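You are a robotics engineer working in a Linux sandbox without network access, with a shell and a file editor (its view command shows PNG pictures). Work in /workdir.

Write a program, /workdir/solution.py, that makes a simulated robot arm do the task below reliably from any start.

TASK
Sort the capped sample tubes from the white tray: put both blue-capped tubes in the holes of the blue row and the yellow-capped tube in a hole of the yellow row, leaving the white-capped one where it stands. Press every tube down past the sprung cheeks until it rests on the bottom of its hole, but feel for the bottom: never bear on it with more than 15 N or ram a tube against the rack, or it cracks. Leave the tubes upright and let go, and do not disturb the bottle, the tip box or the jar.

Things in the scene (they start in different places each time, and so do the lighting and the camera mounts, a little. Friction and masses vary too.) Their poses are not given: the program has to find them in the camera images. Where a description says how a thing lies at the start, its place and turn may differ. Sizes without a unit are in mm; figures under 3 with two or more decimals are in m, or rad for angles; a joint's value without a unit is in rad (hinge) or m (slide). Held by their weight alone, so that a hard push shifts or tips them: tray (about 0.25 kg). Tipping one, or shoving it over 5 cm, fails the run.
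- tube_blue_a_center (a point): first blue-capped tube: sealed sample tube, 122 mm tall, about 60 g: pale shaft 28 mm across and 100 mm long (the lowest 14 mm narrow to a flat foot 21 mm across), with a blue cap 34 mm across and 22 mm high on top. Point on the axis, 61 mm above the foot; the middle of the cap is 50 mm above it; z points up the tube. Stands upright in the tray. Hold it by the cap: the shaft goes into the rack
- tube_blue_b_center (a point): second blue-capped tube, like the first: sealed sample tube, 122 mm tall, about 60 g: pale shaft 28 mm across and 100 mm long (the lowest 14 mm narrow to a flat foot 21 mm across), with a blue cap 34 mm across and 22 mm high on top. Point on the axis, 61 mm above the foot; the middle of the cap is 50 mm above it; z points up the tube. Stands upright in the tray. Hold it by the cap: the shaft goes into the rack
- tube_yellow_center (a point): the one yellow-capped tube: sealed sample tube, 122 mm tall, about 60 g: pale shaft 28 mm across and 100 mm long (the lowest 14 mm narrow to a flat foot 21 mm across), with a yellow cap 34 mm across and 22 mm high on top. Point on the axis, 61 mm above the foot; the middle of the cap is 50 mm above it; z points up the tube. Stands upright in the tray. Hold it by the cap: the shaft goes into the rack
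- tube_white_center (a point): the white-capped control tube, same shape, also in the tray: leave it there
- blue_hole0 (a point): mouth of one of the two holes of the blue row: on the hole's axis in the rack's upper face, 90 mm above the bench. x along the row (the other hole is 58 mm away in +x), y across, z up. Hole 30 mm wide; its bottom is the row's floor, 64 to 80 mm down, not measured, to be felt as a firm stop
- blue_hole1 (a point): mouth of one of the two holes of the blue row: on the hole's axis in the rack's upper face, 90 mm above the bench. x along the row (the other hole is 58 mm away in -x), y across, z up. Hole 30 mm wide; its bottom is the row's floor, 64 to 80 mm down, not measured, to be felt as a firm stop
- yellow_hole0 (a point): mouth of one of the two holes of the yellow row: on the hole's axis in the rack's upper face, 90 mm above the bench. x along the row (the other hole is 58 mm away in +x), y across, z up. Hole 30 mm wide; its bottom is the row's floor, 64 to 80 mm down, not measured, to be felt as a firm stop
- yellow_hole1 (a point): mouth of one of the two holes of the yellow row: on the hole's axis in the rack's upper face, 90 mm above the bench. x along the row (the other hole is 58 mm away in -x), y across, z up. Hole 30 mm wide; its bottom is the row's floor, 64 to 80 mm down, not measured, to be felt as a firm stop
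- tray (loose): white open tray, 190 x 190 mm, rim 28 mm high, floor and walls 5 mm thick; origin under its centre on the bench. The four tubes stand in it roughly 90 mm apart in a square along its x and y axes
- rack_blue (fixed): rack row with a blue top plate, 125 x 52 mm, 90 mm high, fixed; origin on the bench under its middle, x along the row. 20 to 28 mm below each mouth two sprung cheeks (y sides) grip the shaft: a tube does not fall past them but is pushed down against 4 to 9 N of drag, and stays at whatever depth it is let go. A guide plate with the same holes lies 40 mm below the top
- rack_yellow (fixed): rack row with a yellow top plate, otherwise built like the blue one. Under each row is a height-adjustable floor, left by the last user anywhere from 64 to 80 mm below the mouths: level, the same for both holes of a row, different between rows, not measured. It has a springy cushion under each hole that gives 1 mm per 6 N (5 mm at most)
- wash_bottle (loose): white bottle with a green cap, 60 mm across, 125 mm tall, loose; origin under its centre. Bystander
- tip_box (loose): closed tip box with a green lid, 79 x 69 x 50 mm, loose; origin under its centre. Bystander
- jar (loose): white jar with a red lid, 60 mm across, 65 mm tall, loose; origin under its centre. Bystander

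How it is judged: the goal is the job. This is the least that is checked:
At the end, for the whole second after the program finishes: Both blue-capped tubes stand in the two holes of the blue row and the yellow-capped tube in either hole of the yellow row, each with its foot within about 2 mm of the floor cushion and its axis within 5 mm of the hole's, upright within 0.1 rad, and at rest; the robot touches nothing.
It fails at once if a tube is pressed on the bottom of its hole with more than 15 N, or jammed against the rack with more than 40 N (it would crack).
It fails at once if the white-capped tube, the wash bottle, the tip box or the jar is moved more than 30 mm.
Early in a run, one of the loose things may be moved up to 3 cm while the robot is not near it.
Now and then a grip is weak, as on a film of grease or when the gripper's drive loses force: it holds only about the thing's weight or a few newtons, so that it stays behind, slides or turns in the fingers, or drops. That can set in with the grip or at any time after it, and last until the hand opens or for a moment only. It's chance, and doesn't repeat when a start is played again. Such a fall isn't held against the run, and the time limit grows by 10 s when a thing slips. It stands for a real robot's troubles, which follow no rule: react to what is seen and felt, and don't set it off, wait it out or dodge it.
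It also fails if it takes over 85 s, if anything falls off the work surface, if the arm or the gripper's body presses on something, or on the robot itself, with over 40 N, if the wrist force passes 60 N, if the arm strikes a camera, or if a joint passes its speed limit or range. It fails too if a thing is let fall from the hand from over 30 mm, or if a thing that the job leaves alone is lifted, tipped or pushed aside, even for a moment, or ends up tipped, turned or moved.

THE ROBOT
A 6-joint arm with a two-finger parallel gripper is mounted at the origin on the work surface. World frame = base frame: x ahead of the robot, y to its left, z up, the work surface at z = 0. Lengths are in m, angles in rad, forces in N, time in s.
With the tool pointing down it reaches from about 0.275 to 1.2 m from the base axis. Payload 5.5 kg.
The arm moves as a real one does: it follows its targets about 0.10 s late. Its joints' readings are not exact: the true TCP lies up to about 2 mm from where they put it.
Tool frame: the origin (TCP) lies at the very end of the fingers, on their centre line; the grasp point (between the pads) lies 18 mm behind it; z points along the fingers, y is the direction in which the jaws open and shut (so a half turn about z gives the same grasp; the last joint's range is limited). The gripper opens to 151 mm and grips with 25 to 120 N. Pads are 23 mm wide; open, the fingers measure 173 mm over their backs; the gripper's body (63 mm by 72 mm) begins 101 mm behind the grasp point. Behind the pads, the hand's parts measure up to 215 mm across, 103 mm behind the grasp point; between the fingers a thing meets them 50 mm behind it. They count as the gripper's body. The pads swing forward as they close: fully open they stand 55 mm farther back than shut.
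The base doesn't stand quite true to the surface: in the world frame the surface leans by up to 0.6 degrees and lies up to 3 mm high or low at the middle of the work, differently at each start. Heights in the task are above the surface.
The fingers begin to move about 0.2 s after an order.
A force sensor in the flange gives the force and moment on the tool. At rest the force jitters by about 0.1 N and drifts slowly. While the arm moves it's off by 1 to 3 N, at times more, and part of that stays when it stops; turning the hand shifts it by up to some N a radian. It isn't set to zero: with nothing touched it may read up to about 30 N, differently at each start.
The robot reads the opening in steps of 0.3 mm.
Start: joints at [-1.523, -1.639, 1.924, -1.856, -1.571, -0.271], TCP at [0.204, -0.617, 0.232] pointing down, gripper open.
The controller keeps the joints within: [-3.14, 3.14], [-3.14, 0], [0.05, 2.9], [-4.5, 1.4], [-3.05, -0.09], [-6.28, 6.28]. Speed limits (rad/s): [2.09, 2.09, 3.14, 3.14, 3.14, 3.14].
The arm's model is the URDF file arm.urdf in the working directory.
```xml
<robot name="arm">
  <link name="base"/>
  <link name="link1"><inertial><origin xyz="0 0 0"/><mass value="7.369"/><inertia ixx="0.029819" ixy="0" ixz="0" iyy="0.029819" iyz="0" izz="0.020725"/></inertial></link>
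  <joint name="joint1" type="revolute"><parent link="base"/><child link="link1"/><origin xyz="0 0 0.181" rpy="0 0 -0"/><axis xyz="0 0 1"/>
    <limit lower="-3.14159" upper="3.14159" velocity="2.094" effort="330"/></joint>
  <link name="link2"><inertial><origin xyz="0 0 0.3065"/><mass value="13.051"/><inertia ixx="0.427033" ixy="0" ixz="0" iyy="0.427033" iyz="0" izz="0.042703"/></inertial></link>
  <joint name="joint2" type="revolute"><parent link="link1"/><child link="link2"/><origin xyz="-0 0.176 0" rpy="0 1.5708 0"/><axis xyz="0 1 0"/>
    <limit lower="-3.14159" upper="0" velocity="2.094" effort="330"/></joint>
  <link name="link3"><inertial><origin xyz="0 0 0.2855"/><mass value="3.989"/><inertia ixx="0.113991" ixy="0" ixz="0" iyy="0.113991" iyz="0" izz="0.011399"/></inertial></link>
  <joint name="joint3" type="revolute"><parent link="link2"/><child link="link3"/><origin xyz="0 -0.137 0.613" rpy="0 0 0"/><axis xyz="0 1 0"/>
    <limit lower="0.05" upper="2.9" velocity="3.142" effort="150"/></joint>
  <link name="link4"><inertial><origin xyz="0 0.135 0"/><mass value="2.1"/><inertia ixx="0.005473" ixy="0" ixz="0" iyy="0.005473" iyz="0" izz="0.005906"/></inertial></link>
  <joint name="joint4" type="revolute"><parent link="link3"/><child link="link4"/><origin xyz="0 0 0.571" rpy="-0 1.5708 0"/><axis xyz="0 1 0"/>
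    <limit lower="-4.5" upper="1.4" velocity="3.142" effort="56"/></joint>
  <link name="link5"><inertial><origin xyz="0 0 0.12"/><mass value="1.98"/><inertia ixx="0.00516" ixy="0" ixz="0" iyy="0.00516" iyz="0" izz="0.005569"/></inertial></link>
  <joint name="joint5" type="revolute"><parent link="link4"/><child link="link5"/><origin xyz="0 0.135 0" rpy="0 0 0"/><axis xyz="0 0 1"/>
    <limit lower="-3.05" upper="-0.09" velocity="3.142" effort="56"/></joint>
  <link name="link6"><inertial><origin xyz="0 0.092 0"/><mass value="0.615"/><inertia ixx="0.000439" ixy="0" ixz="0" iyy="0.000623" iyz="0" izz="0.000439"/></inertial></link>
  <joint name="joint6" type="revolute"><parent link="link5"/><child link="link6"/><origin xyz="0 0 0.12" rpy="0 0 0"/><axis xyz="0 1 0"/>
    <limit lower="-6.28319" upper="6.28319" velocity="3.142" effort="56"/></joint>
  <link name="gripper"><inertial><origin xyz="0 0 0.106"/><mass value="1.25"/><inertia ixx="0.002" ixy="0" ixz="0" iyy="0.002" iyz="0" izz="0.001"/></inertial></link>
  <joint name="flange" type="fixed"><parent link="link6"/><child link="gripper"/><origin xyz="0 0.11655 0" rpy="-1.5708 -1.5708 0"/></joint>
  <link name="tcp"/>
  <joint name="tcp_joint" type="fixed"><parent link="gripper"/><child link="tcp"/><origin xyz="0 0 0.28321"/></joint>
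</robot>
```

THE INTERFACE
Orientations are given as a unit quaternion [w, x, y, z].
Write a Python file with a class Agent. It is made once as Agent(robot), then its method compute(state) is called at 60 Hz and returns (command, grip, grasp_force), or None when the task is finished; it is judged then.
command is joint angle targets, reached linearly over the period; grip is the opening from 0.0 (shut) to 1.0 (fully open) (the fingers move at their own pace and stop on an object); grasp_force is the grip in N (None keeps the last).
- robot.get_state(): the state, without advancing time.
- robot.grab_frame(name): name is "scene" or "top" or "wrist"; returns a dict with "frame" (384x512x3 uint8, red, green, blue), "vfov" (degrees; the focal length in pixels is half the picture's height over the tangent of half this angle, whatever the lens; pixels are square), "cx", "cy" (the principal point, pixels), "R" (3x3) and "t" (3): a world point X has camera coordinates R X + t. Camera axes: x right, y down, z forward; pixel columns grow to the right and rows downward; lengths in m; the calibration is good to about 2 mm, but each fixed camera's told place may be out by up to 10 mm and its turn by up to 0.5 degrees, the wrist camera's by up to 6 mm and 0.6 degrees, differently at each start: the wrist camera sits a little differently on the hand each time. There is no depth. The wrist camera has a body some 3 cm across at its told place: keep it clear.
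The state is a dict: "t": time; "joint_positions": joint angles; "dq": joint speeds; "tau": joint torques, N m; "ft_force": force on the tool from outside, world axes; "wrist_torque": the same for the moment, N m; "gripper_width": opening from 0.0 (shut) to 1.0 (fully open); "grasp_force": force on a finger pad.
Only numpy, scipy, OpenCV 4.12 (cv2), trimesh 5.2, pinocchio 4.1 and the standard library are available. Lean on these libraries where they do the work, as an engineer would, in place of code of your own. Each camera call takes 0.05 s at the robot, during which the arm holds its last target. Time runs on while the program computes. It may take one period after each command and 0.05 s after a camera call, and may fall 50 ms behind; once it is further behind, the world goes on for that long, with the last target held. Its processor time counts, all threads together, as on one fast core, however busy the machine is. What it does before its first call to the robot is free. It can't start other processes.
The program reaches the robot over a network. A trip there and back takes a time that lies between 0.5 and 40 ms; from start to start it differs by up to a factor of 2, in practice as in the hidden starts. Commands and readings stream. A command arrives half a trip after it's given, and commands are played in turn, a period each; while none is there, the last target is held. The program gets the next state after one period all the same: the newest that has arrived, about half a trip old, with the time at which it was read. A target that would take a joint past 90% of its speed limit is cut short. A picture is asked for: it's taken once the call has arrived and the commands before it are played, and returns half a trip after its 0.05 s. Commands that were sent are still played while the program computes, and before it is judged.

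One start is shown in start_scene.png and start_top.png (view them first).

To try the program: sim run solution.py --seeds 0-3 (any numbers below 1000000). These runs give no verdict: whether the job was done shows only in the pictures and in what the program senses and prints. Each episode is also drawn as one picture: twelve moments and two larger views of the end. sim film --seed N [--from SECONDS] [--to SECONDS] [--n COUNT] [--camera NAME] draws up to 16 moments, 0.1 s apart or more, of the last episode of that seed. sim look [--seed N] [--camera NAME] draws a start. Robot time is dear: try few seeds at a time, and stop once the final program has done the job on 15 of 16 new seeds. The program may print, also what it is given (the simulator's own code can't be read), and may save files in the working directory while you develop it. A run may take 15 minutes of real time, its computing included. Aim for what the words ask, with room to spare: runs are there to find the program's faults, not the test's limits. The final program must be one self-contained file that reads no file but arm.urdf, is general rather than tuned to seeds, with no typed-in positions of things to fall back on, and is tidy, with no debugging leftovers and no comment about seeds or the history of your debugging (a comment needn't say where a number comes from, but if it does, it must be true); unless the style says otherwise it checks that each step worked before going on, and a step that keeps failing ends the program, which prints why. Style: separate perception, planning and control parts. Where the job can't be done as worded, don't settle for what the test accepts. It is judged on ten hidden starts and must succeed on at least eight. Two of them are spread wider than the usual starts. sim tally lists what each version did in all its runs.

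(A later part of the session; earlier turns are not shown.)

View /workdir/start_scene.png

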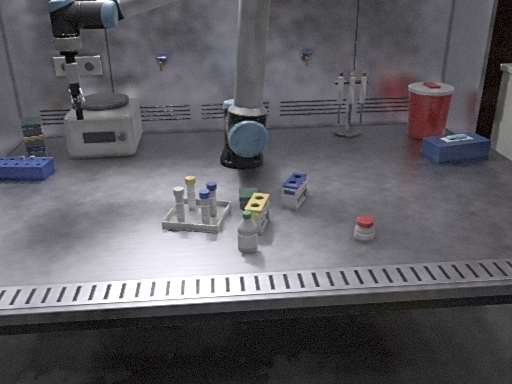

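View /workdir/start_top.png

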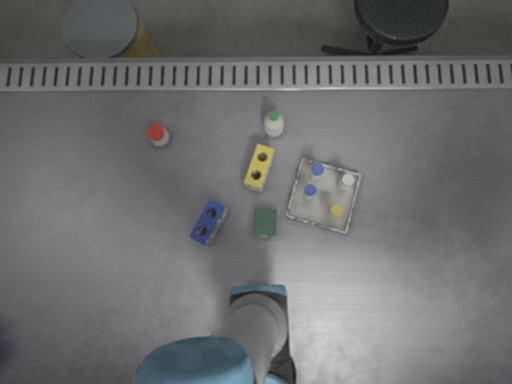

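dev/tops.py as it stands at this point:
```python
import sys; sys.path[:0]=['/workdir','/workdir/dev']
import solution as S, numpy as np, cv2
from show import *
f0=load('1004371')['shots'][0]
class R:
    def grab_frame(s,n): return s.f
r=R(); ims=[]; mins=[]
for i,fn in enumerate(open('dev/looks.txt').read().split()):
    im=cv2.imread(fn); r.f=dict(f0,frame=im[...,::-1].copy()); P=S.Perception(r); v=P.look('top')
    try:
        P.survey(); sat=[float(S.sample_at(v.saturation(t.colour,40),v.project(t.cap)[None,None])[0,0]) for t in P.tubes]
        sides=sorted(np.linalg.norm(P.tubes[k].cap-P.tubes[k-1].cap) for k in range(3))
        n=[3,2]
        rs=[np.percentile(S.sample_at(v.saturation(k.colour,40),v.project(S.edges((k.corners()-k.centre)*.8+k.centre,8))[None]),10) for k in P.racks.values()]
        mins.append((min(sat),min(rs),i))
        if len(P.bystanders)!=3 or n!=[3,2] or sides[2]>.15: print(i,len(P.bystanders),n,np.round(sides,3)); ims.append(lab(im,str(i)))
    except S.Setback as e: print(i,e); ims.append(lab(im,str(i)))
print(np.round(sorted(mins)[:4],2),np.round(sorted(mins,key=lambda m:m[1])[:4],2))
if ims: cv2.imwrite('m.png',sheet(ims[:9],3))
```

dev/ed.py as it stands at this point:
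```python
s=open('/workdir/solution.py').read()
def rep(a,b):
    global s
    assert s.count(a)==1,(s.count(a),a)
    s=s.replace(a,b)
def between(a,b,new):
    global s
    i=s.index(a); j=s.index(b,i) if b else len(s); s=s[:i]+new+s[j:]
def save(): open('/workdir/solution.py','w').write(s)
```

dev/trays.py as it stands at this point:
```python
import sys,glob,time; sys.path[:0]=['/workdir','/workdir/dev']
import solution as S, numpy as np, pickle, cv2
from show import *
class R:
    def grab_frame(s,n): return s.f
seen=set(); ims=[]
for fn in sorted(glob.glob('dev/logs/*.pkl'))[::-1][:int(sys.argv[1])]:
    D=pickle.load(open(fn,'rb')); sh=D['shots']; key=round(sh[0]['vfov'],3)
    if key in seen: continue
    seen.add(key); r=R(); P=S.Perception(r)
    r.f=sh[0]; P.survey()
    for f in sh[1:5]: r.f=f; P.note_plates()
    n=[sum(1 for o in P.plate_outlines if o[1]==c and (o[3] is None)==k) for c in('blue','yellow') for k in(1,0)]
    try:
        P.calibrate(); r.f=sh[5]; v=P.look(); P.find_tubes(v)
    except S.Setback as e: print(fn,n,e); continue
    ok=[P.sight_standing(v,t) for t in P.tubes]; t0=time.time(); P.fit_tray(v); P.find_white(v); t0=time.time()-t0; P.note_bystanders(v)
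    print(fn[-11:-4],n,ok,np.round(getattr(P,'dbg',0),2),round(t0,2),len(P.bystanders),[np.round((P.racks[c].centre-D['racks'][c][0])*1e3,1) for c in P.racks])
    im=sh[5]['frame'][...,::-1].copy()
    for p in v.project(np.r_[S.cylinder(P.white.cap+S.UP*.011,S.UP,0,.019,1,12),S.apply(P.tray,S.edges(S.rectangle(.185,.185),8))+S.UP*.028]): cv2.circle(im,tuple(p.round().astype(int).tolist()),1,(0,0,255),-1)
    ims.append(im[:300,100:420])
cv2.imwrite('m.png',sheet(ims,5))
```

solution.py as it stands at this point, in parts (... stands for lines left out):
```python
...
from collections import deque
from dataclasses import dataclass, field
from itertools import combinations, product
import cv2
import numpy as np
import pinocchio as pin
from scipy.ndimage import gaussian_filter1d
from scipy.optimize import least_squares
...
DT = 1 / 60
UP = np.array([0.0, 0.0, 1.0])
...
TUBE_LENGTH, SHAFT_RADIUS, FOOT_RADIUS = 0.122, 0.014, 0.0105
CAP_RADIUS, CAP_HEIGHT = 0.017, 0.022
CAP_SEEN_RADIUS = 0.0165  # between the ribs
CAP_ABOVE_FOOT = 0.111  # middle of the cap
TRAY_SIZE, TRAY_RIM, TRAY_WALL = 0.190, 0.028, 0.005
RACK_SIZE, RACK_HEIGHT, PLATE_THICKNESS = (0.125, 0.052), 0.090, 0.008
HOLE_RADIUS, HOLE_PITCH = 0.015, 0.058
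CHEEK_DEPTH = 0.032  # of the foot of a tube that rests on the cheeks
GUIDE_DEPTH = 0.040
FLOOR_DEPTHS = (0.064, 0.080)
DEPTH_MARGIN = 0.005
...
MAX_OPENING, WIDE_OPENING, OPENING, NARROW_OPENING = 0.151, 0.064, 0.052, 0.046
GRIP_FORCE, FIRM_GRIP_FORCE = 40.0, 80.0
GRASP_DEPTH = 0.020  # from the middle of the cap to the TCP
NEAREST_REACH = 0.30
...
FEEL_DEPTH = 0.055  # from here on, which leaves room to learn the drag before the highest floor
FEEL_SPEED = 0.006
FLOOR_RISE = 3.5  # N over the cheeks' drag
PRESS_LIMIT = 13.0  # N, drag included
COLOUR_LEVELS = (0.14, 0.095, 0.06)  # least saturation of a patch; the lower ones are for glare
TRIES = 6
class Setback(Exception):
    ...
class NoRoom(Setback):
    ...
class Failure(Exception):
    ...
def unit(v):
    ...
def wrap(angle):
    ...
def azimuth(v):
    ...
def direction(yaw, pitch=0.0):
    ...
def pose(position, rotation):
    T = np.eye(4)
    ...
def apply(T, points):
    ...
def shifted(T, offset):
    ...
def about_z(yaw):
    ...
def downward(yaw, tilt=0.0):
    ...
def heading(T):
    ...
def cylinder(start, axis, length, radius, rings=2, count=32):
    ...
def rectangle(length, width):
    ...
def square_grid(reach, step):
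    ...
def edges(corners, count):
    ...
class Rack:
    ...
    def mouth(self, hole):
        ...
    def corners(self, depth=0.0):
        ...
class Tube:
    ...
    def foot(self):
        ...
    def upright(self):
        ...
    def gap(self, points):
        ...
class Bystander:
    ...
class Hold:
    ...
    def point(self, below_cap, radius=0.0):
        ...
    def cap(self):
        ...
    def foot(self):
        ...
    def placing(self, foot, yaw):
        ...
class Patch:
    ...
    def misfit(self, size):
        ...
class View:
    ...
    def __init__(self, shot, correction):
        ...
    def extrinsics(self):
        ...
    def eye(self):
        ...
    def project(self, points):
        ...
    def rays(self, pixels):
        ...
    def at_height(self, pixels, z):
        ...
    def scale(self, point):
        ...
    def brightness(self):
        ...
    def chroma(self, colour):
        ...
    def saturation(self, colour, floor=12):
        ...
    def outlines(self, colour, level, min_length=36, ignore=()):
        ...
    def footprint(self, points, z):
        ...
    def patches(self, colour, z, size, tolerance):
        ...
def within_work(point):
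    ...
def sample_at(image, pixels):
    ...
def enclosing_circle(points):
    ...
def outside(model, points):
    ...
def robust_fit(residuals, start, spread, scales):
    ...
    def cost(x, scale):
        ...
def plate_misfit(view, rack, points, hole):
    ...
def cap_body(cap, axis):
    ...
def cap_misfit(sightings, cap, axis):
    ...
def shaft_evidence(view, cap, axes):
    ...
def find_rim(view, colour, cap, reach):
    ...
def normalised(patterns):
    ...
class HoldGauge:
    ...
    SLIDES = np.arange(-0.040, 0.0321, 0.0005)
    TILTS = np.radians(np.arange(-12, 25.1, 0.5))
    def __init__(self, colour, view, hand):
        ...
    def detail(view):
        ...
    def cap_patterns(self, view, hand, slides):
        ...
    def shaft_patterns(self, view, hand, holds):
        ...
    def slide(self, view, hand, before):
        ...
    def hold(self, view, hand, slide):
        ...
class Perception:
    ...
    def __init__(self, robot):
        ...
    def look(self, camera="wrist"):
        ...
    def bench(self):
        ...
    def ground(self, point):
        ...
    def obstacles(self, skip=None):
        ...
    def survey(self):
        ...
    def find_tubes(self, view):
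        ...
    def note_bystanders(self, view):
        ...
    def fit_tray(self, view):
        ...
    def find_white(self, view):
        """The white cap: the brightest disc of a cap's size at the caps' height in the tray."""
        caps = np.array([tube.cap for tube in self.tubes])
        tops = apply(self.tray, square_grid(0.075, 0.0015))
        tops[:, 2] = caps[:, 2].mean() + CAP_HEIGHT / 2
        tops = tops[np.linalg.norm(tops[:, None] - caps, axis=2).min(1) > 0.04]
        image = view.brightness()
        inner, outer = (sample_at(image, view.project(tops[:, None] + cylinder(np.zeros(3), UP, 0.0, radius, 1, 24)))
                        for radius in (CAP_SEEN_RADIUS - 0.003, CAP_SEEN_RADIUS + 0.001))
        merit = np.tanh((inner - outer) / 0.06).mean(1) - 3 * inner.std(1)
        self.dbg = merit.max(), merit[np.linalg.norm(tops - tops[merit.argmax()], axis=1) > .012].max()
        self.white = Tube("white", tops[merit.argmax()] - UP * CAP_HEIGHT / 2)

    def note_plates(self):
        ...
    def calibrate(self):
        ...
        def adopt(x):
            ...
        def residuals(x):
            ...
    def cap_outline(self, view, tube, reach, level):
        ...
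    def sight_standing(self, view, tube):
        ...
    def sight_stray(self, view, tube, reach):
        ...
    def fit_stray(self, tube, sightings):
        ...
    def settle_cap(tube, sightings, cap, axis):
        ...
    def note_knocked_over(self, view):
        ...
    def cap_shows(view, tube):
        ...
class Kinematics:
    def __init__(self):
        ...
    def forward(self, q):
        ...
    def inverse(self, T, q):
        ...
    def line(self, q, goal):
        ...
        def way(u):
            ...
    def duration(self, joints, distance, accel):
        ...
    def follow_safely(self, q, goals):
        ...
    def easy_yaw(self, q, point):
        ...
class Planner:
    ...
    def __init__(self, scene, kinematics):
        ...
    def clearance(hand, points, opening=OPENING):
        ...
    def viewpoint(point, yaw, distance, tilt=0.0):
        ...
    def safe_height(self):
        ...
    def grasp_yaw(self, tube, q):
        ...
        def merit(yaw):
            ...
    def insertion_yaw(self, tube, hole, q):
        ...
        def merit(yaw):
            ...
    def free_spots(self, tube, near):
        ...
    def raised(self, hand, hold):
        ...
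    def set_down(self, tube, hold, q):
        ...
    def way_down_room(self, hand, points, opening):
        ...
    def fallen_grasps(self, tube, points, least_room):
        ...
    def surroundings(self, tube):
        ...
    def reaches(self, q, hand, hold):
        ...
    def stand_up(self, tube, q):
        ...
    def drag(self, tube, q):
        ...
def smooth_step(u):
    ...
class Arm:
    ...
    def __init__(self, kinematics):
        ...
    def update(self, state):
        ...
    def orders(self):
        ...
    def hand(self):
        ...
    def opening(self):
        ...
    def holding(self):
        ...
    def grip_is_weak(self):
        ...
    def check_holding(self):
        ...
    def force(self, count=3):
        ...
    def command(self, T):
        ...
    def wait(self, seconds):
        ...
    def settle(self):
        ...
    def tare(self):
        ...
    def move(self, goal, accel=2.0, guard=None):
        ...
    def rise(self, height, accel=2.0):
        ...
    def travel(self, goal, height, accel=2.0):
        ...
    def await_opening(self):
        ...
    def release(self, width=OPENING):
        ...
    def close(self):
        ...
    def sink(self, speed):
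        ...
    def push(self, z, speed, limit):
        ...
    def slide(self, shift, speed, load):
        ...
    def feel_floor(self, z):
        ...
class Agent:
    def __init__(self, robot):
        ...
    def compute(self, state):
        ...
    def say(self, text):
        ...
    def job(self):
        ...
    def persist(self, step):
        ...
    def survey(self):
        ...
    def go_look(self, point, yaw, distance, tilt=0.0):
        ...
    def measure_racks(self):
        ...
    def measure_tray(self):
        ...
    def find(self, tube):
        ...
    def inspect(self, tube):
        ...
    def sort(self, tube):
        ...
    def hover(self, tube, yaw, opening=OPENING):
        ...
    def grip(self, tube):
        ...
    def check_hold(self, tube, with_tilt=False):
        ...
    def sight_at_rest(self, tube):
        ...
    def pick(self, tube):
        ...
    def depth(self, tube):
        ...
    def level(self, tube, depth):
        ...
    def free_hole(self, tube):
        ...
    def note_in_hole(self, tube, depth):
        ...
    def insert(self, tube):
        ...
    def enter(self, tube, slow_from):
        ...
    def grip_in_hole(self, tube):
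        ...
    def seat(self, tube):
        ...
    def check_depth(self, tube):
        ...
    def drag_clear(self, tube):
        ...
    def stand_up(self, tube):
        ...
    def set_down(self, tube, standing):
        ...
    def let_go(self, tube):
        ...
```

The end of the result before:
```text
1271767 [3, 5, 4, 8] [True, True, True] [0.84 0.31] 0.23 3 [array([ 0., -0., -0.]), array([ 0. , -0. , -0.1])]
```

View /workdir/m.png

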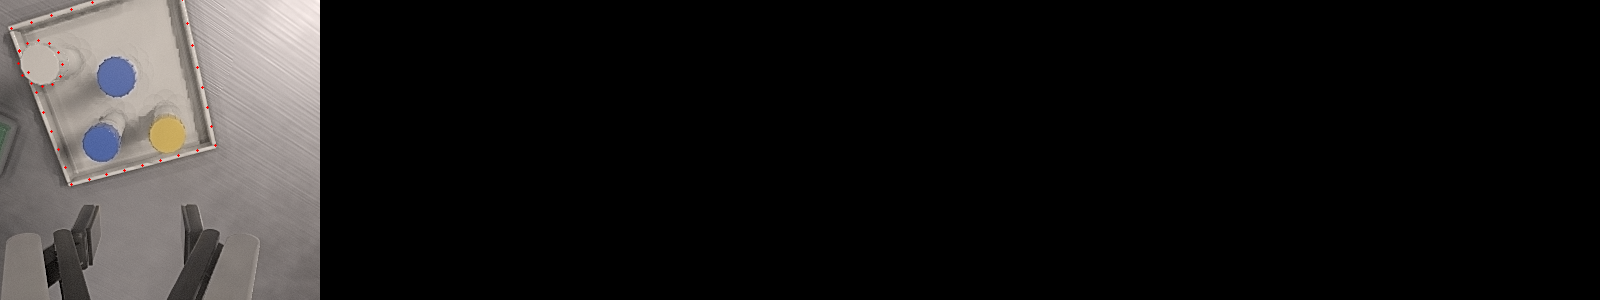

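```bash
cd /workdir; sed -i "s/key=round(sh\[0\]\['vfov'\],3)/key=round(sh[0]['t'][0],4)/" dev/trays.py;  OMP_NUM_THREADS=1 python dev/tops.py | head;  OMP_NUM_THREADS=1 python dev/trays.py 99
```

View /workdir/m.png

```text
[[ 0.25  0.24 45.  ]
 [ 0.26  0.23 28.  ]
 [ 0.26  0.3  17.  ]
 [ 0.26  0.27 20.  ]] [[ 0.32  0.11 21.  ]
 [ 0.37  0.15 57.  ]
 [ 0.36  0.17 42.  ]
 [ 0.36  0.17 25.  ]]
1271767 [3, 5, 4, 8] [True, True, True] [0.84 0.31] 0.22 3 [array([ 0., -0., -0.]), array([ 0. , -0. , -0.1])]
1265976 [4, 8, 3, 5] [True, True, True] [0.87 0.27] 0.15 3 [array([-0.,  0., -0.]), array([-0.,  0.,  0.])]
1003850 [2, 4, 2, 4] [True, True, True] [0.97 0.38] 0.14 3 [array([-0. ,  0.1,  0.1]), array([-0. ,  0. ,  0.4])]
1003845 [2, 4, 3, 6] [True, True, True] [0.5 0.5] 0.15 3 [array([ 0. , -0. , -0.1]), array([ 0. , -0. ,  0.1])]
0300873 [2, 4, 2, 4] [True, True, True] [0.94 0.51] 0.14 3 [array([-0.1,  0. ,  0.3]), array([-0.1,  0.1,  0.5])]
0299070 [2, 4, 2, 5] [True, True, True] [0.89 0.51] 0.16 3 [array([ 0. , -0.1,  0.5]), array([ 0.1, -0.2,  0.4])]
0298526 [3, 5, 3, 6] [True, True, True] [0.67 0.39] 0.22 3 [array([-0.1, -0.1, -0.9]), array([ 0.2, -0.1, -0.3])]
0298511 [2, 4, 2, 4] [True, True, True] [0.63 0.41] 0.22 3 [array([-0. ,  0. ,  0.1]), array([ 0. , -0. ,  0.5])]
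9656240 [3, 5, 4, 8] [True, True, True] [0.91 0.39] 0.22 3 [array([-0. , -0. ,  0.3]), array([-0.1, -0. ,  0.4])]
9655697 [3, 4, 3, 6] [True, True, True] [0.89 0.46] 0.14 3 [array([0., 0., 0.]), array([ 0.,  0., -0.])]
9482482 [3, 5, 2, 4] [True, True, True] [0.87 0.38] 0.16 3 [array([ 0.1, -0.1, -0.2]), array([-0. ,  0.1,  0.5])]
9478406 [3, 6, 3, 6] [True, True, True] [0.73 0.51] 0.14 3 [array([-0.,  0.,  0.]), array([-0.,  0., -0.])]
9478261 [3, 5, 2, 4] [True, True, True] [0.97 0.5 ] 0.14 3 [array([-0. ,  0. ,  0.1]), array([ 0. , -0. ,  0.1])]
8956937 [3, 6, 2, 4] [True, True, True] [0.83 0.5 ] 0.14 3 [array([0., 0., 0.]), array([ 0., -0., -0.])]
```

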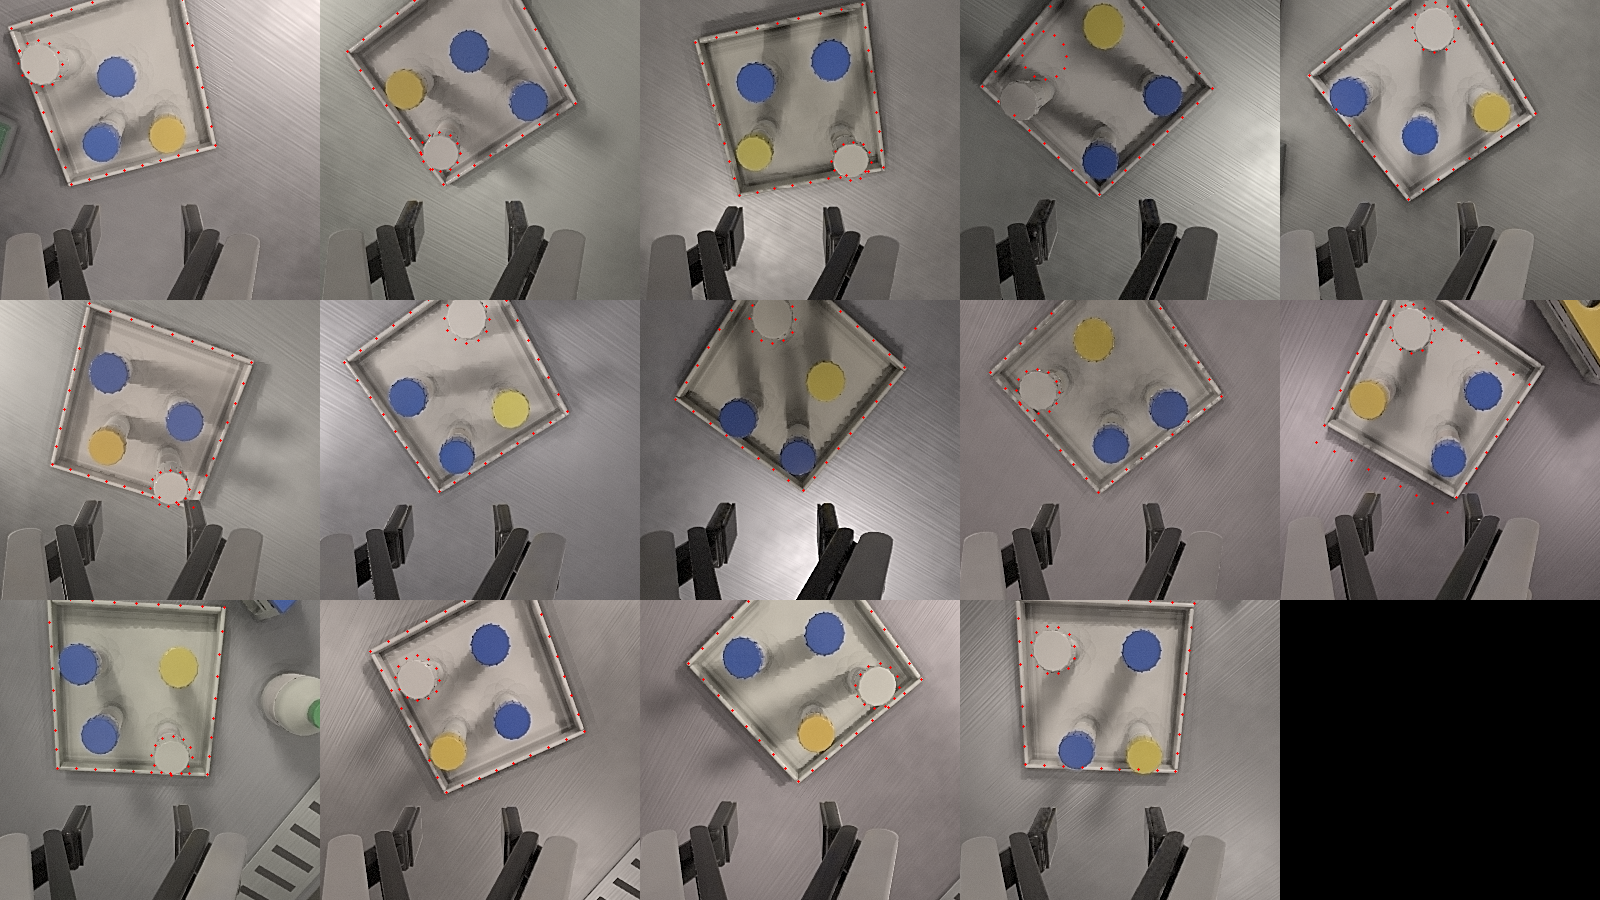

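```bash
cd /workdir; python - <<'E'
import sys; sys.path.insert(0,'dev')
from ed import *
between("        inner, outer = (sample_at(image, view.project(tops","        self.dbg",'''        core, inner, outer = (sample_at(image, view.project(tops[:, None] + cylinder(np.zeros(3), UP, 0.0, radius, 1, 24)))
                              for radius in CAP_SEEN_RADIUS + np.array([-0.003, -0.0013, 0.0003]))
        sharpness = np.tanh((np.abs(inner - outer) - np.abs(core - inner)) / 0.04)
        merit = (sharpness + 0.5 * np.tanh((core - outer) / 0.06)).mean(1) - 3 * core.std(1)
''')
rep("the brightest disc of a cap's size","a plain, sharp-edged and mostly bright disc")
save()
E
OMP_NUM_THREADS=1 python dev/trays.py 99 | cut -c1-62
```

View /workdir/m.png

```text
1271767 [3, 5, 4, 8] [True, True, True] [1.3  0.32] 0.15 3 [ar
1265976 [4, 8, 3, 5] [True, True, True] [1.26 0.25] 0.19 3 [ar
1003850 [2, 4, 2, 4] [True, True, True] [1.29 0.33] 0.24 3 [ar
1003845 [2, 4, 3, 6] [True, True, True] [0.82 0.37] 0.2 3 [arr
0300873 [2, 4, 2, 4] [True, True, True] [1.07 0.47] 0.17 3 [ar
0299070 [2, 4, 2, 5] [True, True, True] [1.23 0.31] 0.25 3 [ar
0298526 [3, 5, 3, 6] [True, True, True] [1.01 0.39] 0.22 3 [ar
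0298511 [2, 4, 2, 4] [True, True, True] [0.82 0.17] 0.23 3 [ar
9656240 [3, 5, 4, 8] [True, True, True] [0.99 0.34] 0.21 3 [ar
9655697 [3, 4, 3, 6] [True, True, True] [1.02 0.45] 0.17 3 [ar
9482482 [3, 5, 2, 4] [True, True, True] [1.24 0.25] 0.19 3 [ar
9478406 [3, 6, 3, 6] [True, True, True] [1.08 0.43] 0.21 3 [ar
9478261 [3, 5, 2, 4] [True, True, True] [1.47 0.35] 0.21 3 [ar
8956937 [3, 6, 2, 4] [True, True, True] [1.23 0.36] 0.22 3 [ar
```

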